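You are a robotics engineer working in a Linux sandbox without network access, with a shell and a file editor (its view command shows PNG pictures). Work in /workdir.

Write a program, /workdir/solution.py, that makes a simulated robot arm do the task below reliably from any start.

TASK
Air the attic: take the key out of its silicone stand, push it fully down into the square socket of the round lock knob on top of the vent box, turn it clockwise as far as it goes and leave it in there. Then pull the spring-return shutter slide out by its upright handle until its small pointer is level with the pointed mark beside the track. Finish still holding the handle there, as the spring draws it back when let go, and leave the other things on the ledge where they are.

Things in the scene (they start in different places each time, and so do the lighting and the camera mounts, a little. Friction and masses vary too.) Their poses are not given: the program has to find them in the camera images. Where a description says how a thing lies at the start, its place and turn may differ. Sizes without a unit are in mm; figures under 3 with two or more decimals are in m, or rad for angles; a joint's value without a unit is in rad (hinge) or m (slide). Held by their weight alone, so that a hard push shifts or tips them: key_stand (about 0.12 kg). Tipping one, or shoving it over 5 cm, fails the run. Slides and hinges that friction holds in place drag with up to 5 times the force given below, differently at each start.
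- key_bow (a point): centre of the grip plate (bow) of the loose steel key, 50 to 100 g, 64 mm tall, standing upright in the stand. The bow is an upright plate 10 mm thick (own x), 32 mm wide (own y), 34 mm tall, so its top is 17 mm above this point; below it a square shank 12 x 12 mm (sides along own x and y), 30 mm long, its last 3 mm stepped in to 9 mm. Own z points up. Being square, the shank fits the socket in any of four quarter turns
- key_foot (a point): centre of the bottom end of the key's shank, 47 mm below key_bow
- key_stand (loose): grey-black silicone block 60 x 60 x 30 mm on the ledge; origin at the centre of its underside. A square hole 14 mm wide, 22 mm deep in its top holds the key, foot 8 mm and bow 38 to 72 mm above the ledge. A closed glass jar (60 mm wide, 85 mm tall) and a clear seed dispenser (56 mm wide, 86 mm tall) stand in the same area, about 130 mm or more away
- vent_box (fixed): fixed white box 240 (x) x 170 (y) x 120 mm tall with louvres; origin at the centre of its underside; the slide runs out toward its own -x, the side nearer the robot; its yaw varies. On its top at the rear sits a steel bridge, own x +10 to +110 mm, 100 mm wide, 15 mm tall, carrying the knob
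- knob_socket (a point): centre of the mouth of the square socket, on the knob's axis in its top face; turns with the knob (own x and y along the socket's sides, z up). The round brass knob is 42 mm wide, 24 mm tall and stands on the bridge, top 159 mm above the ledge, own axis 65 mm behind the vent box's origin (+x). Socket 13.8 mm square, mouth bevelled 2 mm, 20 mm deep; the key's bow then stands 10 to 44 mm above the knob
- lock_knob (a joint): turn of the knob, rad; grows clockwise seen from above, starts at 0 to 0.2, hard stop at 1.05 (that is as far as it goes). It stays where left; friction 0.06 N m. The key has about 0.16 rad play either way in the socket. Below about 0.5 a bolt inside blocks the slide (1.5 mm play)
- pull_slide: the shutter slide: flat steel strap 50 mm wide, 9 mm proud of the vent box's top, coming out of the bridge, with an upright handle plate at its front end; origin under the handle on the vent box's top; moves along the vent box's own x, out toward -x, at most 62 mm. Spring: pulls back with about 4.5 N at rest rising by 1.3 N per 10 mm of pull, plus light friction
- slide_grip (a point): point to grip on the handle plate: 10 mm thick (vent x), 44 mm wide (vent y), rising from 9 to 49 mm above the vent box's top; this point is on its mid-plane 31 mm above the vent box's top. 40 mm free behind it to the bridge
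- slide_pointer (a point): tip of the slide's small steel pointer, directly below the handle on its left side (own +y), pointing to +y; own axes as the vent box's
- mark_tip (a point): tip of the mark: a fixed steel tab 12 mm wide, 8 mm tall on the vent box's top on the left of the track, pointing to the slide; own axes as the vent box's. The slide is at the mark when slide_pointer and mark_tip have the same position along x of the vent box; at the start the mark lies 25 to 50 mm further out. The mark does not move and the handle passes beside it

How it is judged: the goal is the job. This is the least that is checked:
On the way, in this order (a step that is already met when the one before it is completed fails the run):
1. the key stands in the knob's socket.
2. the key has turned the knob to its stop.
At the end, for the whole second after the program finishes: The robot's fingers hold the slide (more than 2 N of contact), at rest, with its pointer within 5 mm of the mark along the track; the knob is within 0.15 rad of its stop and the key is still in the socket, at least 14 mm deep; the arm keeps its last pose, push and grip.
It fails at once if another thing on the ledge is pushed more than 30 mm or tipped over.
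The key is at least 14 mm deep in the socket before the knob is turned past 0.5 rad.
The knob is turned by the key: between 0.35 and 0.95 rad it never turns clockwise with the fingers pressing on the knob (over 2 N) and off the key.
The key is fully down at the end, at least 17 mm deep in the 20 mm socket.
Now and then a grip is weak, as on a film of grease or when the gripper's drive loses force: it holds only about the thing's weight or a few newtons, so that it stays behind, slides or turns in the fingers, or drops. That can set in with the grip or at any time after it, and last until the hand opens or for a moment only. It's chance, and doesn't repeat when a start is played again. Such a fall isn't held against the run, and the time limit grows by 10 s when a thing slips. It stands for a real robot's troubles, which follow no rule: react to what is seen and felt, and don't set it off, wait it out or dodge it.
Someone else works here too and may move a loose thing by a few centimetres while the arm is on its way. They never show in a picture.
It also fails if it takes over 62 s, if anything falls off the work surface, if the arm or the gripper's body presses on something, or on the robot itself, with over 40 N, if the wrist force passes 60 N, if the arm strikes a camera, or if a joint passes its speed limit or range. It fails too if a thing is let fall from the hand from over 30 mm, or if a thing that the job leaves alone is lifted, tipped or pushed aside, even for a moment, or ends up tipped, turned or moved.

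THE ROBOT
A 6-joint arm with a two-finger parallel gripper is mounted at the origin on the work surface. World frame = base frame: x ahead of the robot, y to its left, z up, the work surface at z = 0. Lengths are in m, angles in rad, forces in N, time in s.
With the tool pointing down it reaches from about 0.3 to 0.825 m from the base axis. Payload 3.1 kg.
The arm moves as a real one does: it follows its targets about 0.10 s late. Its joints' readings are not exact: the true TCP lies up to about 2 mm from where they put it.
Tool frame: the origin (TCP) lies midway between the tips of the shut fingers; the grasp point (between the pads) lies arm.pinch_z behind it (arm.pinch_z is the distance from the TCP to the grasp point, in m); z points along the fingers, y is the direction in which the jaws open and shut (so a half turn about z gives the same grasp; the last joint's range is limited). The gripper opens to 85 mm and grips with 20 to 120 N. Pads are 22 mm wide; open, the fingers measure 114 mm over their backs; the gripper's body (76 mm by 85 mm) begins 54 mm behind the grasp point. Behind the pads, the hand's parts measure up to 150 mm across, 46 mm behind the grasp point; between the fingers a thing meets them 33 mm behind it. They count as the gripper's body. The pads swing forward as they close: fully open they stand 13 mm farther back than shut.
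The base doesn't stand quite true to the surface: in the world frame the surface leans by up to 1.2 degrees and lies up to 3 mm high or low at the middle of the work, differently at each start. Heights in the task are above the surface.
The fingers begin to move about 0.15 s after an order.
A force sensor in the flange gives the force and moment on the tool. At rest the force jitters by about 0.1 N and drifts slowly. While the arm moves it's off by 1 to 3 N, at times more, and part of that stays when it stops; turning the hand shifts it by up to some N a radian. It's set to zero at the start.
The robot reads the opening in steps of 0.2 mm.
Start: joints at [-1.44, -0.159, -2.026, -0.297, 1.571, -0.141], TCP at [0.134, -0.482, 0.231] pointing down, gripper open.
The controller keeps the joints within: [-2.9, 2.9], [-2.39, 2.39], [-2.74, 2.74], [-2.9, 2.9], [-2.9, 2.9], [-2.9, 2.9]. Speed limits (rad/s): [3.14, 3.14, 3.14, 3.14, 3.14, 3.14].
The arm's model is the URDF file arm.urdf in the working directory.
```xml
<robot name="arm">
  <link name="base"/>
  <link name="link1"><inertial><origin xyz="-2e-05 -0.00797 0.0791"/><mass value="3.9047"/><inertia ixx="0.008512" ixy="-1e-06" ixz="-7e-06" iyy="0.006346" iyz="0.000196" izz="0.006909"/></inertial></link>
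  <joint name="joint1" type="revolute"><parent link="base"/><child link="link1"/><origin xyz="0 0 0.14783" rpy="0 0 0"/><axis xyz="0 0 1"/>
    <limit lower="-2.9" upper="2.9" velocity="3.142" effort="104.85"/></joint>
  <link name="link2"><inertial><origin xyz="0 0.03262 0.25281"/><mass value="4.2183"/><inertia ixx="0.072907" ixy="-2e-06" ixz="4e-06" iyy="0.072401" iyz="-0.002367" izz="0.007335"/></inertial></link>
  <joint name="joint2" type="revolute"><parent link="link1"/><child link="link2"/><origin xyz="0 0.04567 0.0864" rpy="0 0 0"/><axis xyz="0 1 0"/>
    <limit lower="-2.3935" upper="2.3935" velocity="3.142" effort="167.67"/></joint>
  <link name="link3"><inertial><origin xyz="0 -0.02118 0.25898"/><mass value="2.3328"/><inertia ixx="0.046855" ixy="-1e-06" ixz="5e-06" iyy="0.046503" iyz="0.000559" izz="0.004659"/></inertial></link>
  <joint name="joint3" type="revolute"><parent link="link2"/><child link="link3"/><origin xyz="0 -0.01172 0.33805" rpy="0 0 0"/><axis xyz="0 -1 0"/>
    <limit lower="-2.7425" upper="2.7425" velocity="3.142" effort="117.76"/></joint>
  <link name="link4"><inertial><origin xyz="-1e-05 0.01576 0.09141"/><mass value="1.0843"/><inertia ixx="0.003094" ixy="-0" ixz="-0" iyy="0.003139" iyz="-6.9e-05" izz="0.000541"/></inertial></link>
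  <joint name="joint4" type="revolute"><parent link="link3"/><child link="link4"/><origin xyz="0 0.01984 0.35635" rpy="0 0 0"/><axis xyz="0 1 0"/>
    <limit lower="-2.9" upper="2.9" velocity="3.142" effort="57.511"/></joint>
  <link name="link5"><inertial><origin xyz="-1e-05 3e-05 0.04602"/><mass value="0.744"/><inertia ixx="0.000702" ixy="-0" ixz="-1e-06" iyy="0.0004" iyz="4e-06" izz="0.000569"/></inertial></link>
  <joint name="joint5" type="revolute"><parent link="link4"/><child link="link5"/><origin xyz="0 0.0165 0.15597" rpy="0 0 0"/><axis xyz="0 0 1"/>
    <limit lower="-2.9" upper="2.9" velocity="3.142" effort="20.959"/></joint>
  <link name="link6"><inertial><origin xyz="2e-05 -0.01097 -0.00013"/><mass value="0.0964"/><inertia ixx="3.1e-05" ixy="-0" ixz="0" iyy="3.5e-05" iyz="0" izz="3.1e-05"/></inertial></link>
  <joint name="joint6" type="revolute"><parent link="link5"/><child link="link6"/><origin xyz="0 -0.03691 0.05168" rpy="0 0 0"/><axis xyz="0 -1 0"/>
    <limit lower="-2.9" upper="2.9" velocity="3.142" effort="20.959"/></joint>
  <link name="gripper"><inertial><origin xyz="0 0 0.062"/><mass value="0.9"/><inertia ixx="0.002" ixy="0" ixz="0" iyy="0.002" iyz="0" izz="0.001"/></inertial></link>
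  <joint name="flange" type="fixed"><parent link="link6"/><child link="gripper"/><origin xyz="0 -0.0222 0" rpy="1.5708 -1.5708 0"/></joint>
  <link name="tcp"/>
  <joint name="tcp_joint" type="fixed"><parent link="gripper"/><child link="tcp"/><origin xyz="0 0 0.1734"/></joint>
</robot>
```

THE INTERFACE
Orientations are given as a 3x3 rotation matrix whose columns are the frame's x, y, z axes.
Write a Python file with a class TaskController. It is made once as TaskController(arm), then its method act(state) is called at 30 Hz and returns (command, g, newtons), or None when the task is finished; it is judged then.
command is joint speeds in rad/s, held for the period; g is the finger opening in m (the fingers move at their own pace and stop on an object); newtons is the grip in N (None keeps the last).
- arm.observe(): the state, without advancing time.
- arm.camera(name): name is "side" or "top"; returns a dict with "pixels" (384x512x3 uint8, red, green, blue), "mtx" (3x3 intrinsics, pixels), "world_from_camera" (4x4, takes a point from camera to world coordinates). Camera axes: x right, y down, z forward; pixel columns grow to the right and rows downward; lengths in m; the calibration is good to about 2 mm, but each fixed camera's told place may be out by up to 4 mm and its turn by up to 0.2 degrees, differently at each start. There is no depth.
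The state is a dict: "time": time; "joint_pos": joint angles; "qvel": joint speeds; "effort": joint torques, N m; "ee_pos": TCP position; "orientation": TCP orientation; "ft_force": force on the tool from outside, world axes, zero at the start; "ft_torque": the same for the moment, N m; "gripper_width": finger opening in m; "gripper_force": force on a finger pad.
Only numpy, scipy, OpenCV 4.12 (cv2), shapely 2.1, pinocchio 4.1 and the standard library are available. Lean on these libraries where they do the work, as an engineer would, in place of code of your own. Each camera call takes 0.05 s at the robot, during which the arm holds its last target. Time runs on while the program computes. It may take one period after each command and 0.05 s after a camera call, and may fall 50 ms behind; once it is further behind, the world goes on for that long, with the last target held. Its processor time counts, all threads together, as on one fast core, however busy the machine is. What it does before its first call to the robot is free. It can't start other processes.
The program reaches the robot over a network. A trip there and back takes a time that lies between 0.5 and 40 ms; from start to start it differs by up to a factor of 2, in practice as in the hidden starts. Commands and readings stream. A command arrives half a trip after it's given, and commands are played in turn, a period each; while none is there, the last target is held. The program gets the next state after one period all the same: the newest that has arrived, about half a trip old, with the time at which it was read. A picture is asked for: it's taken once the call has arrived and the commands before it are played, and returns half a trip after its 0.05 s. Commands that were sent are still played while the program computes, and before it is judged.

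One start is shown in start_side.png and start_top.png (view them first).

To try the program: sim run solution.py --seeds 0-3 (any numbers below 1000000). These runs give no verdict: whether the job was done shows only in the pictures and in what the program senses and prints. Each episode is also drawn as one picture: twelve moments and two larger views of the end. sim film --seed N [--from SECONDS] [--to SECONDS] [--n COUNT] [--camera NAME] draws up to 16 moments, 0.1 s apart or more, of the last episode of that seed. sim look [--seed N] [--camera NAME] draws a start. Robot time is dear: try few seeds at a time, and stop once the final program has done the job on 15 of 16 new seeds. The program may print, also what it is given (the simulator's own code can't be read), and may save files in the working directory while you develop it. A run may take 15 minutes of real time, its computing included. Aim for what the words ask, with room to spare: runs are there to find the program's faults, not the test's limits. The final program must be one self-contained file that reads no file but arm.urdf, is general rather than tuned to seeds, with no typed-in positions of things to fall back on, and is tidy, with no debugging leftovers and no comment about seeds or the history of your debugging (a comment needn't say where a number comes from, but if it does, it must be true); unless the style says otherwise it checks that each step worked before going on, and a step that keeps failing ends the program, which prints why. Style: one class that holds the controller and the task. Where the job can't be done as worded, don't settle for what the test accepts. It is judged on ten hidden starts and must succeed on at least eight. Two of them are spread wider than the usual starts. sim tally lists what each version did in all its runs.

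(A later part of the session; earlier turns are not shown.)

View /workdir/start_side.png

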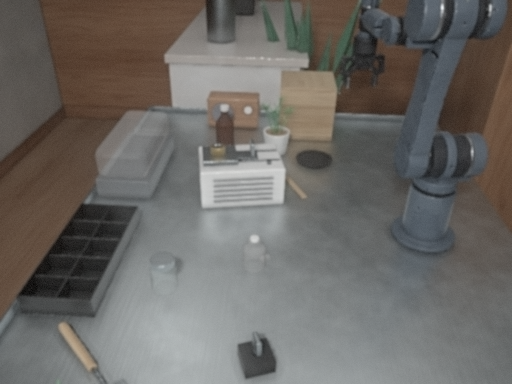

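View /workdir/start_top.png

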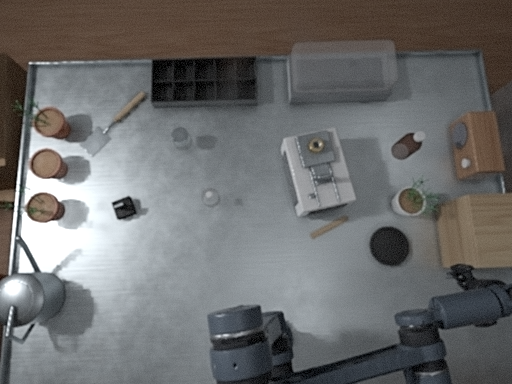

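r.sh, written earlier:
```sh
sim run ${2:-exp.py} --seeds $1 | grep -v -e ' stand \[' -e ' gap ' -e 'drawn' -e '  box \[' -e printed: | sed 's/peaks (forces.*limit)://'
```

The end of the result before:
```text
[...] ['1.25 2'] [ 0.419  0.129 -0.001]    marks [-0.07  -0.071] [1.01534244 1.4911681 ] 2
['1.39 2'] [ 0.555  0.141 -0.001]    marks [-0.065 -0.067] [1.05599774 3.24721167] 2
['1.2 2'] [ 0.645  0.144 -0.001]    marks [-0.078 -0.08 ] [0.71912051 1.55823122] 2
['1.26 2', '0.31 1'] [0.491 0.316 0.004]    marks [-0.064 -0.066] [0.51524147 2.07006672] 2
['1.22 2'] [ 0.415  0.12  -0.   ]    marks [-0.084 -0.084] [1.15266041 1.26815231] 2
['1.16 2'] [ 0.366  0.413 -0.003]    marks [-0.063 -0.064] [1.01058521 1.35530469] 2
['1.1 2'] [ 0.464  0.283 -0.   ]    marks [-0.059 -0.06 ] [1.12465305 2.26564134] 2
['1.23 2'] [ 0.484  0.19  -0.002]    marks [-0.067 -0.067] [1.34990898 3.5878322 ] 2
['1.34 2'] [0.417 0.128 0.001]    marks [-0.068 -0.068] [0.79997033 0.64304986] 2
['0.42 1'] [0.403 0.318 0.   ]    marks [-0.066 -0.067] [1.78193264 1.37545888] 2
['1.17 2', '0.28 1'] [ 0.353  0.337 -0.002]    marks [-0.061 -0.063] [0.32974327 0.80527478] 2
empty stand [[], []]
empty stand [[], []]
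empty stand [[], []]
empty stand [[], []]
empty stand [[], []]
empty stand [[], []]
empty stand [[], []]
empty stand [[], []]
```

```bash
cd /workdir && cat r.sh && cat solution.py
```

```bash
cd /workdir && sim tally | tail -40
```

```text
sim run ${2:-exp.py} --seeds $1 | grep -v -e ' stand \[' -e ' gap ' -e 'drawn' -e '  box \[' -e printed: | sed 's/peaks (forces.*limit)://'
"""Air the attic: put the key into the lock knob, turn it, pull the shutter slide to the mark.

The cameras place things to a few mm by fitting their shapes to the pictures. The bare fingers
then feel the knob, which fixes the socket and takes out part of the cameras' mounting error.
The job is a generator that yields once per control period.
"""
from collections import deque

import cv2
import numpy as np
import pinocchio as pin
from scipy import ndimage
from scipy.optimize import least_squares

MM = 1e-3
DT = 1 / 30
UP = np.array([0.0, 0.0, 1.0])
TRIES = 4

# Robot
START_JOINTS = np.array([-1.44, -0.159, -2.026, -0.297, 1.571, -0.141])
JOINT_RANGE = np.array([2.9, 2.39, 2.74, 2.9, 2.9, 2.9]) - 0.05
MAX_JOINT_SPEED = 2.5
REACH = np.array([[0.2, -0.6], [0.88, 0.68]])  # corners of the area that is searched
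GRIP = 80.0
WRIST_LEVER = 0.2  # from the force sensor to about where things are touched

# Cameras: blur in pixels, how bright the bow's flanks look compared with the ledge, and the
# poorest fit of the stand that counts (a jar can hide part of it from the side)
CAMERAS = {"top": dict(blur=0.55, bow_shade=0.1, least_quality=0.22),
           "side": dict(blur=0.9, bow_shade=0.6, least_quality=0.38)}
CAMERA_ERROR, SURFACE_ERROR = 3 * MM, 3.5 * MM

# Vent box, in its own frame
BOX_TOP, KNOB_TOP = 120 * MM, 159 * MM
KNOB_X, HANDLE_X = 65 * MM, -35 * MM
KNOB_WIDTH, SOCKET_DEPTH = 42 * MM, 20 * MM
KNOB_START, KNOB_STOP, KEY_PLAY = 0.1, 1.05, 0.16  # the start is the middle of its range
STOP_TORQUE = 0.6  # twice the knob's greatest friction

# Key
KEY_GRASP = 36 * MM  # the fingertips' height above the key's foot
FOOT_IN_STAND = 8 * MM  # the foot's height above the ledge
HOVER = 110 * MM  # the fingertips' height above the ledge for a last look at the stand


class TaskController:
    def __init__(self, arm):
        cv2.setNumThreads(1)
        self.arm = arm
        self.model = pin.buildModelFromUrdf("arm.urdf")
        self.data = self.model.createData()
        self.tcp = self.model.getFrameId("tcp")

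        block = self.block
        self.stand_shape = [
            block(-30, 30, -30, 30, 0, 30),  # stand
            block(-6, 6, -6, 6, 30, 38),  # shank
            block(-5, 5, -16, 16, 38, 72)]  # bow
        self.box_shape = [
            block(-120, 120, -85, 85, 0, 120),  # housing
            block(-112, 10, -33, -28, 120, 123),  # right rail
            block(-47, 10, -25, 25, 120, 129),  # strap
            block(-112, 10, 28, 33, 120, 123),  # left rail
            block(10, 110, -50, 50, 120, 135),  # bridge
            block(-40, -30, -22, 22, 129, 169),  # handle
            self.drum(65, 21.5, 135, 159),  # knob
            block(58, 72, -7, 7, 158.9, 159)]  # socket

        self.q = START_JOINTS.copy()  # the joint target the robot holds
        self.pos, self.rot = self.forward(self.q)  # the TCP's target
        self.opening = 0.0
        self.states = deque(maxlen=5)
        self.camera_shift = {name: np.zeros(3) for name in CAMERAS}
        self.script = self.job()

    def act(self, state):
        self.state = state
        self.states.append(state)
        try:
            next(self.script)
        except StopIteration:
            return None
        except RuntimeError as reason:
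            print(f"Giving up at {state['time']:.1f} s: {reason}")
            return None
        speed = (self.inverse(self.pos, self.rot, self.q) - self.q) / DT
        speed /= max(1.0, np.abs(speed).max() / MAX_JOINT_SPEED)
        self.q = self.q + speed * DT
        return speed, self.opening, GRIP

    # ------------------------------------------------------------------ the job

    def job(self):
        self.views = {"top": self.look("top", 3), "side": self.look("side", 2)}
        self.find_box()
        yield from self.feel_knob()
        self.find_stand()
        for _ in range(TRIES):
            if (yield from self.take_key()) and (yield from self.insert_key()):
                break
            self.report("the key isn't in the hand: looking for it in the stand")
        else:
            raise RuntimeError("the key could not be brought into the socket")
        yield from self.turn_key()
        yield from self.pull_slide()

    def report(self, text):
        print(f"{self.state['time']:5.1f} s  {text}")

    def over_knob(self, turn):
        """The hand's orientation for a key that is turned clockwise by this much in the knob."""
        return self.down(self.box_yaw - np.pi / 2 - turn)

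    def feel_knob(self):
        """Touch the knob's top and two of its sides, then move the cameras toward agreeing."""
        seen = self.socket.copy()
        yield from self.travel(seen + 14 * MM * UP, self.over_knob(np.pi / 2), 0.3)
        top = yield from self.touch_down(28 * MM)
        if top is None:
            raise RuntimeError("the knob is not where it was seen")
        yield from self.move(np.r_[seen[:2], top + 10 * MM])
        yield from self.set_fingers(70 * MM)
        if not (yield from self.move(np.r_[seen[:2], top - 17 * MM], limit=12.0)):
            raise RuntimeError("the fingers don't pass beside the knob")
        axes, readings = [], []
        for turn in (np.pi / 2, KNOB_START):
            yield from self.move(self.pos, self.over_knob(turn))
            axes.append(self.rot[:2, 1])
            readings.append((yield from self.feel_centre()))
        self.socket = np.r_[np.linalg.solve(axes, readings), top]
        self.report(f"knob felt {np.round((self.socket - seen) / MM, 1)} mm from where it was seen")
        for name, pose in self.box_poses.items():
            view = self.views[name]
            ray = np.r_[pose[:2], BOX_TOP] - view["eye"]
            miss = self.socket - (KNOB_TOP - BOX_TOP) * UP - view["eye"] - ray
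            # Only part of the miss is the camera's and recurs elsewhere on the ledge.
            self.camera_shift[name] = 0.6 * (miss - ray * (miss @ ray) / (ray @ ray))
            view["eye"] = view["eye"] + self.camera_shift[name]

    def feel_centre(self):
        """Close slowly until one finger meets the knob: its centre along the jaws' direction."""
        yield from self.wait(0.2)
        axis, zero, wide = self.rot[:, 1], self.mean("ft_torque"), self.opening
        while self.opening > KNOB_WIDTH - 6 * MM:
            self.opening -= 22 * MM * DT
            yield
            push, squeeze = self.side_force(zero) @ axis, self.state["gripper_force"]
            if (abs(push) > 0.7 and squeeze > 0.1) or squeeze > 5.0:
                break
        else:
            raise RuntimeError("the fingers don't meet the knob")
        gap = max(self.state["gripper_width"] - KNOB_WIDTH - 0.5 * MM, 0.0) / 2
        centre = self.state["ee_pos"] @ axis + np.sign(push) * gap
        yield from self.set_fingers(wide)
        return centre

    def holding(self):
        """Whether there is anything between the shut fingers."""
        return self.state["gripper_width"] > 5 * MM

    def firm(self):
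        """Whether the fingers lie flat on a plate and squeeze it as they were told to."""
        return 5 * MM < self.state["gripper_width"] < 12.5 * MM and self.state["gripper_force"] > 0.6 * GRIP

    def grip_plate(self, opening):
        """Close on the bow or the handle; start afresh if the grip is weak or askew."""
        for _ in range(TRIES):
            yield from self.set_fingers(0.0)
            if self.firm() or not self.holding():
                break
            self.report("poor grip: gripping again")
            yield from self.set_fingers(opening)
        return self.firm()

    def take_key(self):
        """Lift the key out of its stand. False if it didn't come along."""
        for _ in range(TRIES):
            yield from self.travel(self.stand + HOVER * UP, self.nearest_grasp(self.stand_yaw), 0.23)
            place, yaw = yield from self.watch_stand()
            shift = np.linalg.norm(place - self.stand)
            if shift < 2.5 * MM:
                break
            self.report(f"the stand has moved by {shift / MM:.0f} mm")
            self.stand, self.stand_yaw = place, yaw
        grasp = self.stand + (FOOT_IN_STAND + KEY_GRASP) * UP
        self.opening = 50 * MM

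        def going_well():
            # While the shank is still in its hole, a weak grip can simply be given up.
            return self.firm() or (self.holding() and self.state["ee_pos"][2] > grasp[2] + 8 * MM)

        for _ in range(TRIES):
            if not (yield from self.move(grasp, speed=0.1, limit=8.0)):
                break
            yield from self.settle()
            if not (yield from self.grip_plate(30 * MM)):
                break
            if (yield from self.move(grasp + 35 * MM * UP, speed=0.07, check=going_well)):
                return True
            if not self.holding():
                break
            self.report("the grip went weak: gripping again")
            yield from self.move(grasp)
            yield from self.set_fingers(30 * MM)
        yield from self.set_fingers(50 * MM)
        return False

    def watch_stand(self):
        """The stand's place and the key's yaw as seen past the hand, or with the hand moved aside."""
        seen = self.see_stand("side")
        if seen is None:
            hover, rot = self.pos, self.rot
            yield from self.travel(self.rot_z(-0.55) @ np.r_[hover[:2], 0.27], rot, 0.27)
            yield from self.wait(0.15)
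            seen = self.see_stand("top")
            if seen is None:
                raise RuntimeError("the key has left its stand, and I have no way to pick up a fallen key")
            yield from self.travel(hover, rot, 0.27)
        return seen

    def insert_key(self):
        """Carry the key to the knob and seat it. False if it was lost on the way."""
        rot = self.over_knob(KNOB_START)
        mouth = self.socket + KEY_GRASP * UP
        # The jaws centre the key across its bow, but along the bow it may sit some mm off. So it
        # is set down short of the socket and swept over it in that direction.
        along = self.rot_z(self.box_yaw - KNOB_START)[:, 0]
        landing = mouth - 8 * MM * along
        if not (yield from self.travel(landing + 30 * MM * UP, rot, mouth[2] + 40 * MM, 0.33, self.holding)):
            return False
        beside = mouth + 14 * MM * np.cross(UP, along)
        for _ in range(2):
            if not self.firm() and not (yield from self.regrip_on_knob(beside)):
                return False
            if not (yield from self.move(landing + 6 * MM * UP, speed=0.07, limit=5.0)):
                yield from self.move(self.pos + 10 * MM * UP)  # the key hangs lower than it was gripped
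            yield from self.settle()
            if (yield from self.seat_key(mouth, along)):
                self.pos = self.state["ee_pos"].copy()
                yield from self.set_fingers(24 * MM)
                return True
            if not self.holding():
                return False
            self.report("the key didn't go in")
            yield from self.move(self.pos + 25 * MM * UP, rot)
        raise RuntimeError("the key won't go into the socket")

    def regrip_on_knob(self, rest):
        """Stand the key on the knob's flat top, beside the socket, and take a fresh grip."""
        self.report("the grip is weak: standing the key on the knob to grip it again")
        yield from self.move(np.r_[rest[:2], self.pos[2]])
        if (yield from self.move(rest + 6 * MM * UP, speed=0.06, limit=4.0)):
            if (yield from self.touch_down(22 * MM)) is None:
                return False
        self.pos = self.state["ee_pos"].copy()
        yield from self.set_fingers(20 * MM)
        yield from self.move(np.r_[self.pos[:2], rest[2]])
        yield from self.settle()
        return ((yield from self.grip_plate(20 * MM))
                and (yield from self.move(self.pos + 12 * MM * UP, check=self.holding)))

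    def seat_key(self, mouth, along):
        """Press the key down lightly and, wherever it stalls, sweep it to and fro with a slight
        twisting. mouth is the TCP's expected place with the key's foot in the socket's mouth.
        True once the key stands on the socket's bottom."""
        force_zero, torque_zero = self.mean("ft_force"), self.mean("ft_torque")
        rot, across = self.rot, np.cross(UP, along)
        # Each pass after the first runs a little to one side.
        lanes = iter(MM * np.array([1.2, -1.2, 2.4, -2.4, 0.6, -0.6, 0.0]))
        lane, heading, sweeping = 0.0, 1.0, 0.0
        first_stall = last_stall = None
        for _ in range(round(11 / DT)):
            yield
            at = self.state["ee_pos"]
            moved, depth = at - self.states[0]["ee_pos"], mouth[2] - at[2]
            push, side = (self.mean("ft_force") - force_zero)[2], self.side_force(torque_zero)
            if depth > SOCKET_DEPTH + 14 * MM or not self.holding():
                break
            step, twist = np.zeros(3), 0.0
            if push > 2.5 and moved[2] > -0.4 * MM:
                first_stall, last_stall = first_stall or at[2], at[2]
                if depth > SOCKET_DEPTH - 5 * MM or first_stall - at[2] > SOCKET_DEPTH - 4 * MM:
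                    self.report(f"key seated {(first_stall - at[2]) / MM:.1f} mm below its first touch")
                    return True
            if last_stall is not None and last_stall - at[2] < 3.5 * MM:
                at_wall = -heading * (side @ along) > 4.0 + 0.35 * push
                if at_wall or heading * (at - mouth) @ along > 10 * MM:
                    heading, lane = -heading, next(lanes, None)
                    if lane is None:
                        break
                sweeping += DT
                # Until the joints' friction is overcome, the target has to run ahead.
                speed = (6 if heading * (moved @ along) > 0.3 * MM else 14) * MM
                steer = 0.14 * (lane - (at - mouth) @ across) + 0.03 * (at - self.pos) @ across
                step = heading * speed * DT * along + steer * across
                twist = 0.1 * np.sin(14.0 * sweeping)
            elif last_stall is not None:  # it is going in: give way sideways
                step = 0.4 * (at - self.pos) + 1.0 * MM * DT * side
            # The target leads the hand downward by a fixed distance, which sets speed and push.
            self.pos = np.r_[(self.pos + step)[:2], max(self.pos[2] - 22 * MM * DT, at[2] - 2.2 * MM)]
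            self.rot = self.rot_z(twist) @ rot
        return False

    def turn_key(self):
        """Turn until the stop is felt at the angle where it should be."""
        grasp = self.socket + (KEY_GRASP - SOCKET_DEPTH) * UP
        turn, stop = KNOB_START, KNOB_STOP + KEY_PLAY
        for _ in range(TRIES):
            yield from self.move(grasp, self.over_knob(turn))
            yield from self.settle()
            if not (yield from self.grip_plate(24 * MM)):
< truncated lines 314-477 >
...        yield
            widths = [state["gripper_width"] for state in self.states]
            arrived = opening > 0 and abs(widths[-1] - opening) < 2 * MM
            if arrived or (step > 10 and np.ptp(widths) < 0.3 * MM):
                break

    # ------------------------------------------------------------------ shapes and cameras

    @staticmethod
    def rot_z(angle):
        return pin.rpy.rpyToMatrix(0.0, 0.0, float(angle))

    @staticmethod
    def block(x0, x1, y0, y1, z0, z1):
        """A box, given in mm, as a prism: its bottom and top ring of corners in m."""
        ring = ((x0, y0), (x1, y0), (x1, y1), (x0, y1))
        return MM * np.array([[(x, y, z) for x, y in ring] for z in (z0, z1)])

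    @staticmethod
    def drum(x, radius, z0, z1):
        """An upright cylinder, given in mm, as a ten-sided prism."""
        a = np.arange(10) * np.pi / 5
        return MM * np.array([np.c_[x + radius * np.cos(a), radius * np.sin(a), np.full(10, z)]
                              for z in (z0, z1)])

    def place(self, solids, pose, z=0.0):
        """The solids moved to pose = (x, y, yaw) at height z."""
        return [s @ self.rot_z(pose[2]).T + [pose[0], pose[1], z] for s in solids]

    def look(self, name, frames=1):
        """A view: the mean of a few pictures, with the camera's calibration."""
        shots = [self.arm.camera(name) for _ in range(frames)]
        rgb = np.mean([s["pixels"] for s in shots], 0, dtype=np.float32)
        pose = shots[0]["world_from_camera"]
        return dict(CAMERAS[name], rgb=rgb, grey=cv2.cvtColor(rgb, cv2.COLOR_RGB2GRAY),
                    mtx=shots[0]["mtx"], rot=pose[:3, :3], eye=pose[:3, 3] + self.camera_shift[name])

    @staticmethod
    def project(view, points):
        uvw = (points - view["eye"]) @ view["rot"] @ view["mtx"].T
        return uvw[..., :2] / uvw[..., 2:]

    @staticmethod
    def unproject(view, uv, z):
        ray = view["rot"] @ np.linalg.solve(view["mtx"], [uv[0], uv[1], 1.0])
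        return view["eye"] + ray * (z - view["eye"][2]) / ray[2]

    def sample(self, view, image, points):
        uv = self.project(view, points).astype(np.float32)
        return cv2.remap(image, uv, None, cv2.INTER_LINEAR, borderMode=cv2.BORDER_REPLICATE)

    def triangulate(self, poses, height):
        """Where a thing stands on the ledge, from its pose in each camera, fitted as if the ledge
        were at z = 0. height is that of the features that the fits rest on."""
        rows, sides = [UP[None] / SURFACE_ERROR], [[height / SURFACE_ERROR]]
        for name, pose in poses.items():
            point = np.r_[pose[:2], height]
            ray = point - self.views[name]["eye"]
            rows.append((np.eye(3) - np.outer(ray, ray) / (ray @ ray)) / CAMERA_ERROR)
            sides.append(rows[-1] @ point)
        return np.linalg.lstsq(np.vstack(rows), np.concatenate(sides), rcond=None)[0] - height * UP

    # ------------------------------------------------------------------ fitting shapes to pictures

    @staticmethod
    def coverage(polygon, px, blur):
        """How much of each pixel (3 x N, homogeneous) a blurred convex polygon covers."""
        edge = np.concatenate([polygon[1:], polygon[:1]]) - polygon
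        winding = np.sign(polygon[:, 0] @ edge[:, 1] - polygon[:, 1] @ edge[:, 0])
        normal = edge[:, ::-1] * [-winding, winding] / (np.hypot(*edge.T)[:, None] + 1e-9)
        lines = np.column_stack([normal, -(normal * polygon).sum(1)]) * (0.85 / blur)
        return np.prod(0.5 + 0.5 * np.tanh(lines.astype(np.float32) @ px), 0)

    def render(self, view, solids, px):
        """Pixel coverage of each visible face, and of the background. Later solids hide earlier
        ones and come first in the result."""
        layers, clear = [], np.ones(px.shape[1], np.float32)
        for solid in solids[::-1]:
            corners, n = solid.reshape(-1, 3), solid.shape[1]
            uv = self.project(view, corners)
            lo, hi = uv.min(0) - 3, uv.max(0) + 3
            near = np.flatnonzero((px[0] > lo[0]) & (px[0] < hi[0]) & (px[1] > lo[1]) & (px[1] < hi[1]))
            outline = uv[cv2.convexHull(uv.astype(np.float32), returnPoints=False)[:, 0]]
            alpha = self.coverage(outline, px[:, near], view["blur"]) * clear[near]
            clear[near] -= alpha
            i = np.arange(n)
            faces = [i[::-1], i + n, *np.column_stack([i, (i + 1) % n, (i + 1) % n + n, i + n])]
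            a, b, c = corners[np.array([f[:3] for f in faces]).T]
            facing = (np.cross(b - a, c - b) * (view["eye"] - a)).sum(1) > 0
            share = 1e-6 + np.array([self.coverage(uv[f], px[:, near], view["blur"])
                                     for f, seen in zip(faces, facing) if seen])
            layers.append(np.zeros((len(share), px.shape[1]), np.float32))
            layers[-1][:, near] = share * (alpha / share.sum(0))
        return np.vstack(layers), clear

    def window(self, view, points, margin, tile=0):
        """Pixels and grey levels around some points: in one piece, or in tiles that are shaded
        independently, so that shadows and clutter don't pull at a fit."""
        mask = np.zeros(view["grey"].shape, np.uint8)
        uv = self.project(view, np.reshape(points, (-1, 3)))
        hull = cv2.convexHull(np.round(uv).astype(np.int32))
        cv2.fillConvexPoly(mask, hull, 1)
        cv2.polylines(mask, [hull], True, 1, 2 * margin + 1)
        if tile:
            v, u = np.nonzero(mask[tile // 2:-tile // 2:tile, tile // 2:-tile // 2:tile])
            dv, du = np.divmod(np.arange(tile * tile), tile)
            v, u = v[:, None] * tile + dv, u[:, None] * tile + du
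        else:
            v, u = (i[None] for i in np.nonzero(mask))
        grey = view["grey"][v, u]
        return np.array([u, v, np.ones_like(u)], np.float32), grey - grey.mean(1, keepdims=True)

    def misfit(self, view, solids, window):
        """What is left of the window, as a share of its contrast, once each face and the
        background have been given their best shade."""
        px, grey = window
        layers, clear = self.render(view, solids, px.reshape(3, -1))
        slope = (px[:2] - px[:2].mean(2, keepdims=True)).reshape(2, -1) / 30
        basis = np.vstack([layers, clear, slope * clear]).astype(float)
        basis = basis.reshape(-1, *grey.shape).transpose(1, 0, 2)
        gram = basis @ basis.transpose(0, 2, 1) + 0.05 * np.eye(basis.shape[1])
        shades = np.linalg.solve(gram, basis @ grey[..., None])
        return ((shades * basis).sum(1) - grey).ravel() / (grey.std() + 1e-6)

    def refine(self, view, shape, start, scale, window, steps):
        """Parameters near start for which shape(parameters) fits best, and the misfit there."""
        def parameters(x):
            return start + (x - 1) * scale

        fit = least_squares(lambda x: self.misfit(view, shape(parameters(x)), window),
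                            np.ones(len(start)), diff_step=0.01, loss="soft_l1", f_scale=0.25,
                            max_nfev=steps, xtol=4e-3, ftol=1e-4)
        return parameters(fit.x), fit.fun.std()

    # ------------------------------------------------------------------ finding things

    @staticmethod
    def plane(lo, hi, z, step):
        x, y = np.mgrid[lo[0]:hi[0]:step, lo[1]:hi[1]:step]
        return np.dstack([x, y, np.full_like(x, z)])

    @staticmethod
    def ring(image, radius, count):
        """The image as seen from points on a circle around each pixel."""
        angles = np.arange(count) * 2 * np.pi / count
        return np.array([np.roll(image, (round(radius * np.cos(a)), round(radius * np.sin(a))), (0, 1))
                         for a in angles])

    @staticmethod
    def peaks(score, points, count):
        rows, cols = np.nonzero((score == ndimage.maximum_filter(score, 15)) & (score > 0))
        best = np.argsort(-score[rows, cols])[:count]
        return points[rows[best], cols[best]]

    def spot_knob(self, view):
        """The clearest brass ring around a dark hole."""
        points = self.plane(*REACH, KNOB_TOP, 2 * MM)
        r, g, b = cv2.split(cv2.GaussianBlur(self.sample(view, view["rgb"], points), (0, 0), 1))
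        grey = (r + g + b) / 3
        brass = (np.minimum(r, 1.15 * g) - b) / (grey + 30)
        ringed = self.ring(brass, 8, 8).mean(0) - self.ring(brass, 17, 8).mean(0)
        holed = 1 - grey / (self.ring(grey, 7, 8).min(0) + 1)
        score = ringed.clip(0) * holed.clip(0)
        if score.max() < 0.04:
            raise RuntimeError("the knob is not to be seen")
        return self.peaks(score, points, 1)[0]

    def place_box(self, solids, pose):
        """Solids in the vent box's frame, placed by pose = (knob x, knob y, yaw)."""
        return self.place([s - [KNOB_X, 0, 0] for s in solids], pose)

    def fit_box(self, view, pose):
        for tile, steps in ((0, 4), (12, 8)):
            solids = self.place_box(self.box_shape, pose)
            window = self.window(view, np.vstack([solids[0][1], solids[-1][1]]), 4, tile)
            pose, _ = self.refine(view, lambda p: self.place_box(self.box_shape, p), pose,
                                  [5 * MM, 5 * MM, 0.05], window, steps)
        return pose

    def fit_mark(self, view, pose):
        """The mark's x in the box's frame, and how far to trust it."""
        window = self.window(view, self.place_box([self.block(-108, -42, 40, 62, 120, 120)], pose), 1)
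        rail = self.block(-112, 10, 28, 33, 120, 123)
        xs = np.arange(-98.0, -47.0)
        cost = [self.misfit(view, self.place_box([rail, self.block(x - 6, x + 6, 36, 52, 120, 128)], pose),
                            window).var() for x in xs]
        best = np.argmin(cost)
        return xs[best] * MM, np.sqrt(np.median(cost) / cost[best]) - 1

    def find_box(self):
        """Sets the socket's place, the box's yaw and the pull that brings the slide to the mark."""
        top = self.views["top"]
        x, y, _ = self.spot_knob(top)
        px, grey = self.window(top, self.drum(0, 150, 120, 135) + [x - KNOB_X, y, 0], 1)
        sparse = px[..., ::5], grey[..., ::5]
        yaw = min(np.arange(-1.35, 1.4, 0.15), key=lambda a: np.abs(
            self.misfit(top, self.place_box(self.box_shape, (x, y, a)), sparse)).sum())
        poses = self.box_poses = {"top": self.fit_box(top, np.array([x, y, yaw]))}
        self.box_yaw = poses["top"][2]
        side = self.fit_box(self.views["side"], poses["top"])
        if np.all(np.abs(side - poses["top"]) < [20 * MM, 35 * MM, 0.08]):
            poses["side"] = side
            self.box_yaw += 0.3 * (side[2] - self.box_yaw)
        self.socket = self.triangulate(poses, BOX_TOP) + KNOB_TOP * UP
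        marks, trust = np.transpose([self.fit_mark(self.views[name], p) for name, p in poses.items()])
        if trust.max() < 0.15:
            raise RuntimeError("the mark is not to be seen")
        mark = np.average(marks, weights=trust + 1e-3) if np.ptp(marks) < 6 * MM else marks[np.argmax(trust)]
        self.pull = HANDLE_X - mark

    def match_stand(self, view, spot):
        """Coarse pose of the stand with its key near a spot, by template, and its score."""
        uv = self.project(view, spot)
        half = int(58 * MM * view["mtx"][0, 0] / np.linalg.norm(view["eye"] - spot))
        reach = half // 2
        v, u = np.mgrid[-half:half + 1, -half:half + 1]
        px = np.array([u + uv[0], v + uv[1], np.ones_like(u)], np.float32).reshape(3, -1)
        patch = cv2.getRectSubPix(view["grey"], (2 * (half + reach) + 1,) * 2, uv)
        found = []
        for yaw in np.arange(12) * np.pi / 12:
            layers, clear = self.render(view, self.place(self.stand_shape, (spot[0], spot[1], yaw)), px)
            template = clear + 0.8 * layers[0] + view["bow_shade"] * layers[1:3].sum(0)
            scores = cv2.matchTemplate(patch, template.reshape(u.shape), cv2.TM_CCOEFF_NORMED)
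            _, score, _, at = cv2.minMaxLoc(scores)
            found.append((score, *self.unproject(view, uv + at - reach, spot[2])[:2], yaw))
        return max(found)

    def fit_stands(self, view, lo, hi, count):
        """What looks like the stand with its key between lo and hi, as (quality, pose), best
        first. The pose is (x, y, yaw of the key); a clear sight of it has a quality over 0.5."""
        points = self.plane(lo - 60 * MM, hi + 60 * MM, 20 * MM, 4 * MM)
        shade = cv2.GaussianBlur(np.log(self.sample(view, view["grey"], points) + 15), (0, 0), 1)
        dark = np.sort(self.ring(shade, 15, 12), 0)[1] - np.sort(self.ring(shade, 5, 12), 0)[8]
        last_pixel = np.array(view["grey"].shape[::-1]) - 1
        found = []
        for spot in self.peaks(dark[15:-15, 15:-15], points[15:-15, 15:-15], count):
            score, *pose = self.match_stand(view, spot)
            uv = self.project(view, np.r_[pose[:2], 30 * MM])
            if score < 0.65 or np.any(uv < 6) or np.any(uv > last_pixel - 6):
                continue
            window = self.window(view, self.place(self.stand_shape, pose), 3)
            fits = [self.refine(view, lambda p: self.place(self.stand_shape, p), np.add(pose, [0, 0, turn]),
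                                [3 * MM, 3 * MM, 0.1], window, 6) for turn in (0, np.pi / 2)]
            pose, error = min(fits, key=lambda fit: fit[1])
            keyless = self.misfit(view, self.place(self.stand_shape[:1], pose), window).std()
            if error < 0.92 * keyless and score - error > view["least_quality"]:
                found.append((score - error, pose))
        return sorted(found, key=lambda item: -item[0])

    def find_stand(self):
        """Sets the stand's place from both first pictures, and what each camera alone is off by."""
        best, poses = 0.0, None
        for quality, pose in self.fit_stands(self.views["top"], *REACH, 5):
            seen = {"top": pose}
            near = pose[:2] - 40 * MM, pose[:2] + 40 * MM
            for support, other in self.fit_stands(self.views["side"], *near, 1):
                if np.linalg.norm(other[:2] - pose[:2]) < 25 * MM:
                    quality, seen["side"] = quality + support, other
            if quality > best:
                best, poses = quality, seen
        if poses is None:
            raise RuntimeError("the key and its stand are not to be seen")
        self.stand, self.stand_yaw = self.triangulate(poses, 25 * MM), poses["top"][2]
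        self.stand_bias = {name: self.stand[:2] - pose[:2] for name, pose in poses.items()}

    def see_stand(self, name):
        """The stand's place and the key's yaw from a new picture, or None if they aren't in it."""
        if name not in self.stand_bias:
            return None
        found = self.fit_stands(self.look(name), self.stand[:2] - 80 * MM, self.stand[:2] + 80 * MM, 2)
        if not found:
            return None
        _, pose = found[0]
        return np.r_[pose[:2] + self.stand_bias[name], self.stand[2]], pose[2]
```

```text
version 1, cap.py: 2 runs, on seeds 0-1; peak wrist force 0 N, highest fall 0 mm, largest shift of a thing to be left alone 0 mm
version 2, cap.py: 18 runs, on seeds 2-19; peak wrist force 1 N, highest fall 0 mm, largest shift of a thing to be left alone 0 mm
version 3, exp.py: 1 runs, on seeds 0; peak wrist force 67 N, highest fall 13 mm, largest shift of a thing to be left alone 4 mm
version 4, exp.py: 3 runs, on seeds 0-2; peak wrist force 62 N, highest fall 0 mm, largest shift of a thing to be left alone 3 mm
version 5, exp2.py: 3 runs, on seeds 0-2; peak wrist force 42 N, highest fall 0 mm, largest shift of a thing to be left alone 4 mm
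version 6, exp3.py: 1 runs, on seeds 0; peak wrist force 18 N, highest fall 0 mm, largest shift of a thing to be left alone 2 mm
version 7, exp.py: 6 runs, on seeds 0-5; peak wrist force 34 N, highest fall 0 mm, largest shift of a thing to be left alone 5 mm
version 8, exp.py: 6 runs, on seeds 5-10; peak wrist force 22 N, highest fall 0 mm, largest shift of a thing to be left alone 4 mm
version 9, drop.py: 8 runs, on seeds 20-27; peak wrist force 23 N, highest fall 154 mm, largest shift of a thing to be left alone 8 mm
version 10, inj.py: 4 runs, on seeds 30-33; peak wrist force 24 N, highest fall 0 mm, largest shift of a thing to be left alone 4 mm
version 11, inj.py: 3 runs, on seeds 31-33; peak wrist force 19 N, highest fall 0 mm, largest shift of a thing to be left alone 4 mm
The program as it stands hasn't run.
```

```bash
cd /workdir && sed -n 305,485p solution.py
```

```bash
cd /workdir && sim run solution.py --seeds 100-103
```

```text
    def turn_key(self):
        """Turn until the stop is felt at the angle where it should be."""
        grasp = self.socket + (KEY_GRASP - SOCKET_DEPTH) * UP
        turn, stop = KNOB_START, KNOB_STOP + KEY_PLAY
        for _ in range(TRIES):
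            yield from self.move(grasp, self.over_knob(turn))
            yield from self.settle()
            if not (yield from self.grip_plate(24 * MM)):
                raise RuntimeError("the key can't be gripped in the socket")
            zero, torque = self.mean("ft_torque")[2], 0.0
            while torque < STOP_TORQUE and turn < stop + 0.4 and self.firm():
                turn += DT * (0.8 if turn < stop else 0.35)
                self.rot = self.over_knob(turn)
                yield
                torque = self.state["ft_torque"][2] - zero
            yield from self.wait(0.2)
            reached = turn + pin.log3(self.rot @ self.state["orientation"].T)[2]
            done = torque >= STOP_TORQUE and reached > stop and self.firm()
            self.report(f"hand turned to {reached:.2f} rad against {torque:.2f} N m: "
                        + ("the knob is at its stop" if done else "not at the stop yet"))
            turn = min(reached, stop) - 0.08  # back into the play, so that the key is let go unloaded
            yield from self.move(self.pos, self.over_knob(turn))
            yield from self.set_fingers(36 * MM)
            if done:
                return
        raise RuntimeError("the knob's stop was not reached")

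    def pull_slide(self):
        """Grip the handle and hold it level with the mark."""
        outward = -self.rot_z(self.box_yaw)[:, 0]
        home = self.socket + (KNOB_X - HANDLE_X) * outward + (BOX_TOP + 18 * MM - KNOB_TOP) * UP
        ready = home + 2 * MM * outward  # so that closing draws the slide out, not against its stop
        yield from self.travel(ready + 45 * MM * UP, self.down(self.box_yaw - np.pi),
                               self.socket[2] + 58 * MM, overlap=0.15)
        if not (yield from self.move(ready, limit=12.0)):
            raise RuntimeError("the fingers don't pass beside the handle")
        yield from self.settle()
        zero = self.mean("ft_force")
        for _ in range(TRIES):
            if not (yield from self.grip_plate(36 * MM)):
                raise RuntimeError("the handle can't be gripped")
            if (yield from self.move(home + self.pull * outward, speed=0.04, limit=32.0, check=self.firm)):
                for _ in range(2 * TRIES):
                    yield from self.wait(0.4)
                    short = self.pull - (self.state["ee_pos"] - home) @ outward
                    spring = (zero - self.mean("ft_force")) @ outward
                    creep = np.linalg.norm(self.state["ee_pos"] - self.states[0]["ee_pos"])
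                    if not self.firm():
                        break
                    if abs(short) < 0.8 * MM and creep < 0.2 * MM and 3.0 < spring < 25.0:
                        self.report(f"slide held at the mark, {self.pull / MM:.1f} mm out, at {spring:.0f} N")
                        return
                    self.pos = self.pos + 0.8 * short * outward
            self.report("the slide didn't come to the mark: letting it back and gripping again")
            yield from self.move(ready, speed=0.06)
            yield from self.set_fingers(36 * MM)
        raise RuntimeError("the slide can't be held at the mark")

    # ------------------------------------------------------------------ moving

    def forward(self, q):
        pin.framesForwardKinematics(self.model, self.data, q)
        frame = self.data.oMf[self.tcp]
        return frame.translation.copy(), frame.rotation.copy()

    def inverse(self, pos, rot, q):
        for _ in range(3):
            at, turned = self.forward(q)
            error = np.r_[pos - at, pin.log3(rot @ turned.T)]
            jac = pin.computeFrameJacobian(self.model, self.data, q, self.tcp, pin.LOCAL_WORLD_ALIGNED)
            q = q + np.linalg.solve(jac.T @ jac + 1e-6 * np.eye(6), jac.T @ error)
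        return np.clip(q, -JOINT_RANGE, JOINT_RANGE)

    def down(self, jaw):
        """The tool pointing down with its jaws opening along the direction jaw."""
        return self.rot_z(jaw) @ np.array([[0.0, 1, 0], [1, 0, 0], [0, 0, -1]])

    def nearest_grasp(self, jaw):
        """Of two equal grasps at the stand, the one that leaves the last joint nearer its middle."""
        middle = np.arctan2(self.stand[1], self.stand[0]) - np.pi / 2
        return self.down(middle + (jaw - middle + np.pi / 2) % np.pi - np.pi / 2)

    def mean(self, key):
        """A reading averaged over the last few states."""
        return np.mean([state[key] for state in self.states], 0)

    @staticmethod
    def ease(s):
        s = np.clip(s, 0.0, 1.0)
        return s ** 3 * (10 - 15 * s + 6 * s * s)

    @staticmethod
    def duration(distance, angle, speed):
        """Time for an eased move at about this mean speed, with moderate acceleration."""
        return max(0.25 + distance / speed, 2.4 * np.sqrt(distance), 0.25 + angle / 2.0, angle / 1.25)

    @staticmethod
    def wait(seconds):
        for _ in range(round(seconds / DT)):
            yield

    def settle(self):
        """Wait, for a second at most, until the arm has come to its target."""
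        for _ in range(30):
            yield
            if max(np.linalg.norm(s["ee_pos"] - self.pos) for s in self.states) < 0.8 * MM:
                break

    def move(self, pos, rot=None, speed=0.15, limit=np.inf, check=lambda: True):
        """A straight move. Stops and returns False on a force over limit or a failed check."""
        start, turned, zero = self.pos, self.rot, self.mean("ft_force")
        twist = np.zeros(3) if rot is None else pin.log3(rot @ turned.T)
        if np.linalg.norm(pos - start) < 0.1 * MM and np.linalg.norm(twist) < 1e-3:
            return True
        steps = round(self.duration(np.linalg.norm(pos - start), np.linalg.norm(twist), speed) / DT)
        for step in range(1, steps + 1):
            s = self.ease(step / steps)
            self.pos, self.rot = start + s * (pos - start), pin.exp3(s * twist) @ turned
            yield
            if np.linalg.norm(self.state["ft_force"] - zero) > limit:
                self.pos = self.state["ee_pos"].copy()
                return False
            if not check():
                return False
        return True

    def travel(self, pos, rot, height, speed=0.45, check=lambda: True, overlap=0.3):
        """Rise to a safe height, swing around the base and come down, the three overlapping by
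        a fraction of the rise and the descent. Stops and returns False on a failed check."""
        start, end = (np.array([np.hypot(p[0], p[1]), np.arctan2(p[1], p[0]), p[2]]) for p in (self.pos, pos))
        across = np.linalg.norm((pos - self.pos)[:2])
        height = max(start[2], end[2], height if across > 60 * MM else 0.0)
        # Orientation is blended relative to the arm's plane, so the last joint never wraps around.
        turned, goal = self.rot_z(-start[1]) @ self.rot, self.rot_z(-end[1]) @ rot
        middle = self.down(-np.pi / 2)
        first, last = pin.log3(turned @ middle.T), pin.log3(goal @ middle.T)
        rise, fall = (2.4 * np.sqrt(height - z) + 1e-6 for z in (start[2], end[2]))
        swing = self.duration(across, np.linalg.norm(last - first), speed)
        swing_at = (1 - overlap) * rise
        fall_at = max(swing_at + swing - overlap * fall, rise)
        for t in np.arange(DT, max(fall_at + fall, swing_at + swing) + DT, DT):
            s = self.ease((t - swing_at) / swing)
            radius, bearing, _ = start + s * (end - start)
            z = (start[2] + (height - start[2]) * self.ease(t / rise)
                 - (height - end[2]) * self.ease((t - fall_at) / fall))
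            self.pos = self.rot_z(bearing) @ [radius, 0.0, z]
            self.rot = self.rot_z(bearing) @ pin.exp3(first + s * (last - first)) @ middle
            yield
            if not check():
                return False
        return True

    def touch_down(self, distance):
        """Lower slowly until something pushes back: the TCP's height there, or None."""
        yield from self.wait(0.2)
        zero, floor = self.mean("ft_force")[2], self.pos[2] - distance
        while self.pos[2] > floor:
            self.pos = self.pos - 14 * MM * DT * UP
            yield
            if min(self.states[i]["ft_force"][2] for i in (-1, -2)) - zero > 3.0:
                return self.state["ee_pos"][2]
        return None

    def side_force(self, zero):
        """The sideways force near the fingertips, from the moment, which is the quieter signal."""
        return np.cross(UP, self.state["ft_torque"] - zero) / WRIST_LEVER

    def set_fingers(self, opening):
        """Order an opening and wait until the fingers are there or have stopped."""
        self.opening = opening
        for step in range(45):
            yield
            widths = [state["gripper_width"] for state in self.states]
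            arrived = opening > 0 and abs(widths[-1] - opening) < 2 * MM
            if arrived or (step > 10 and np.ptp(widths) < 0.3 * MM):
                break

    # ------------------------------------------------------------------ shapes and cameras

    @staticmethod
    def rot_z(angle):
```

```text
seed 100: ran (32.62 s, 0.42 s of it while the program computed)
  peaks (forces smoothed over 0.04 s; joint_speed as a share of its limit): {'wrist_N': 16.9, 'joint_speed': 0.74}
  printed:
     10.7 s  knob felt [1.6 2.2 1.1] mm from where it was seen
     21.1 s  key seated 20.1 mm below its first touch
     23.0 s  hand turned to 0.23 rad against 0.01 N m: not at the stop yet
     26.3 s  hand turned to 1.42 rad against 0.64 N m: the knob is at its stop
     31.3 s  slide held at the mark, 21.2 mm out, at 8 N
seed 101: ran (36.93 s, 0.46 s of it while the program computed)
  peaks (forces smoothed over 0.04 s; joint_speed as a share of its limit): {'wrist_N': 15.88, 'joint_speed': 0.74}
  printed:
     11.4 s  knob felt [ 1.2 -2.2 -0.7] mm from where it was seen
     26.2 s  key seated 19.8 mm below its first touch
     30.1 s  hand turned to 1.35 rad against 0.66 N m: the knob is at its stop
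     35.6 s  slide held at the mark, 41.8 mm out, at 11 N
seed 102: ran (32.56 s, 0.62 s of it while the program computed)
  peaks (forces smoothed over 0.04 s; joint_speed as a share of its limit): {'wrist_N': 19.39, 'joint_speed': 0.74}
  printed:
     11.2 s  knob felt [ 0.1 -6.2 -5.7] mm from where it was seen
     22.4 s  key seated 20.0 mm below its first touch
     26.0 s  hand turned to 1.42 rad against 0.63 N m: the knob is at its stop
     31.3 s  slide held at the mark, 31.0 mm out, at 9 N
seed 103: ran (32.36 s, 0.52 s of it while the program computed)
  peaks (forces smoothed over 0.04 s; joint_speed as a share of its limit): {'wrist_N': 15.99, 'joint_speed': 0.74}
  printed:
     10.7 s  knob felt [ 2.4 -9.7 -3.8] mm from where it was seen
     22.3 s  key seated 20.0 mm below its first touch
     25.6 s  hand turned to 1.41 rad against 0.62 N m: the knob is at its stop
     31.1 s  slide held at the mark, 35.5 mm out, at 10 N
seed 100 drawn, picture: /workdir/pics/film_59_100.png
seed 101 drawn, picture: /workdir/pics/film_59_101.png
seed 102 drawn, picture: /workdir/pics/film_59_102.png
seed 103 drawn, picture: /workdir/pics/film_59_103.png
4 run
```

View /workdir/pics/film_59_100.png

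```bash
cd /workdir && cat v12.py v8.py; ls; ls logs | tail -5; sim look --seed 100 --camera top; sim look --seed 100 --camera side
```

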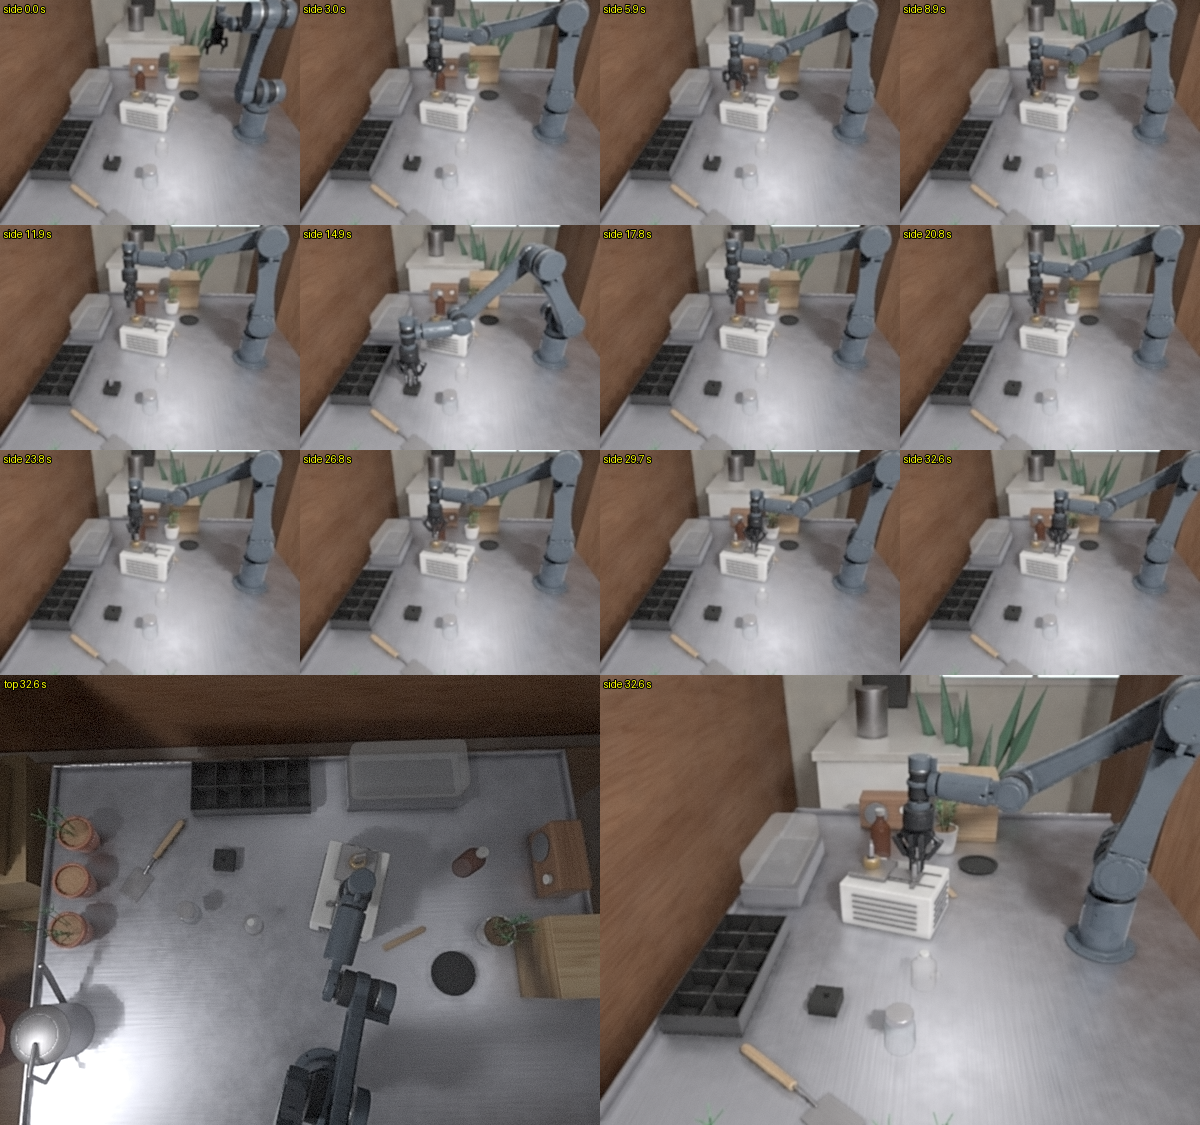

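```text
from dev import *
import glob,io,contextlib,re
src=open('exp.py').read().split('import pickle,time')[0]; ns={};exec(src,ns);o=ns['TaskController'](None)
def mk(v,n,rgb): return dict(ns['CAMERAS'][n],rgb=rgb,grey=cv2.cvtColor(rgb,cv2.COLOR_RGB2GRAY),mtx=v['mtx'],rot=v['rot'],eye=v['eye'])
sets=[];seen=set()
for i in range(20):
    L=load(i); sets.append({n:mk(dict(mtx=v['K'],rot=v['T'][:3,:3],eye=v['T'][:3,3]),n,v['img']) for n,v in L.items()})
for f in sorted(glob.glob('logs/*.shots')):
    H=pickle.load(open(f,'rb')); sets.append({n:mk(v,n,v['rgb'].astype(np.float32)) for t,n,v in H[:2]})
ims=[]
for V in sets:
    k=round(float(V['top']['rot'][0,0]),5)
    if k in seen: continue
    seen.add(k);b=io.StringIO()
    o.views=V
    with contextlib.redirect_stdout(b): o.find_stand(); o.find_box()
    print([l.split('[')[1].strip() for l in b.getvalue().splitlines() if 'stand' in l],o.stand.round(3),b.getvalue().splitlines()[-1])
for f in open('drops/list').read().split():
    H=pickle.load(open(f,'rb')); o.views={n:mk(v,n,v['rgb'].astype(np.float32)) for t,n,v in H[:2]}
    with contextlib.redirect_stdout(b): o.find_stand()
    print('empty stand',[o.fit_stands(mk(v,n,v['rgb'].astype(np.float32)),o.stand[:2]-.08,o.stand[:2]+.08,2) for t,n,v in H[-2:]])
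from dev import *
import solution as S,sys,glob
o=S.TaskController(None)
ims=[]
for f in sorted(glob.glob('logs/*.shots'))[-int(sys.argv[1]):]:
    H=pickle.load(open(f,'rb'));L=pickle.load(open(f[:-6],'rb'))
    V={n:dict(v,rgb=v['rgb'].astype(np.float32)) for t,n,v in H[:2]}
    for v in V.values(): v['grey']=cv2.cvtColor(v['rgb'],cv2.COLOR_RGB2GRAY)
    o.views=V;o.find_box()
    p=o.box_poses['side'];v=dict(V['side'],rgb=H[-1][2]['rgb'].astype(np.float32));v['grey']=cv2.cvtColor(v['rgb'],cv2.COLOR_RGB2GRAY)
    m=-35-o.pull*1e3;b=o.block
    # strap front edge and handle edge in the last picture
    xs=np.arange(-8,8,.25)
    win=o.window(v,o.place_box([b(m-9,m+9,22,22,134,150)],p),0)
    e=[o.misfit(v,o.place_box([b(m+x-5,m+x+5,-22,22,129,169),b(m+x-13,m+x-5,-11,11,138,180),b(m+x+5,m+x+13,-11,11,138,180)][::1] +[b(m+x-5,m+x+5,11,22,129,169)],p),win).var() for x in xs]
    print(f,round(o.pull*1e3,1),'handle - mark',xs[np.argmin(e)],round(min(e),2))
    Y,Z=np.meshgrid(np.arange(.1,-.13,-.0005),np.arange(.215,.1,-.0005))
    G=np.stack([Y,np.full_like(Y,.022),Z],-1)
    im=o.sample(v,v['rgb'],o.place_box([G],p)[0]).clip(0,255).astype(np.uint8)
    c=int((100-m)*2);im[:25,c]=(255,0,0);im[90:110,c]=(255,0,0)
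    ims.append(im)
mont(ims,3,'/tmp/a.png')
arm.urdf
build.sh
cap.py
data
dev.py
drop.py
drops
exp.py
exp2.py
exp3.py
ident.py
inj.py
logs
part_dev.py
part_head.py
part_job.py
part_vision.py
pics
r.sh
shots.py
show.py
solution.py
start_side.png
start_top.png
v1.py
v10.py
v11.py
v12.py
v13.py
v2.py
v3.py
v4.py
v5.py
v6.py
v7.py
v8.py
v9.py
view.py
vis.py
1799216592445114002.pkl.shots
1799216592476355125.pkl
1799216592476355125.pkl.shots
1799216592487273766.pkl
1799216592487273766.pkl.shots
picture: /workdir/pics/look_1.png
picture: /workdir/pics/look_2.png
```

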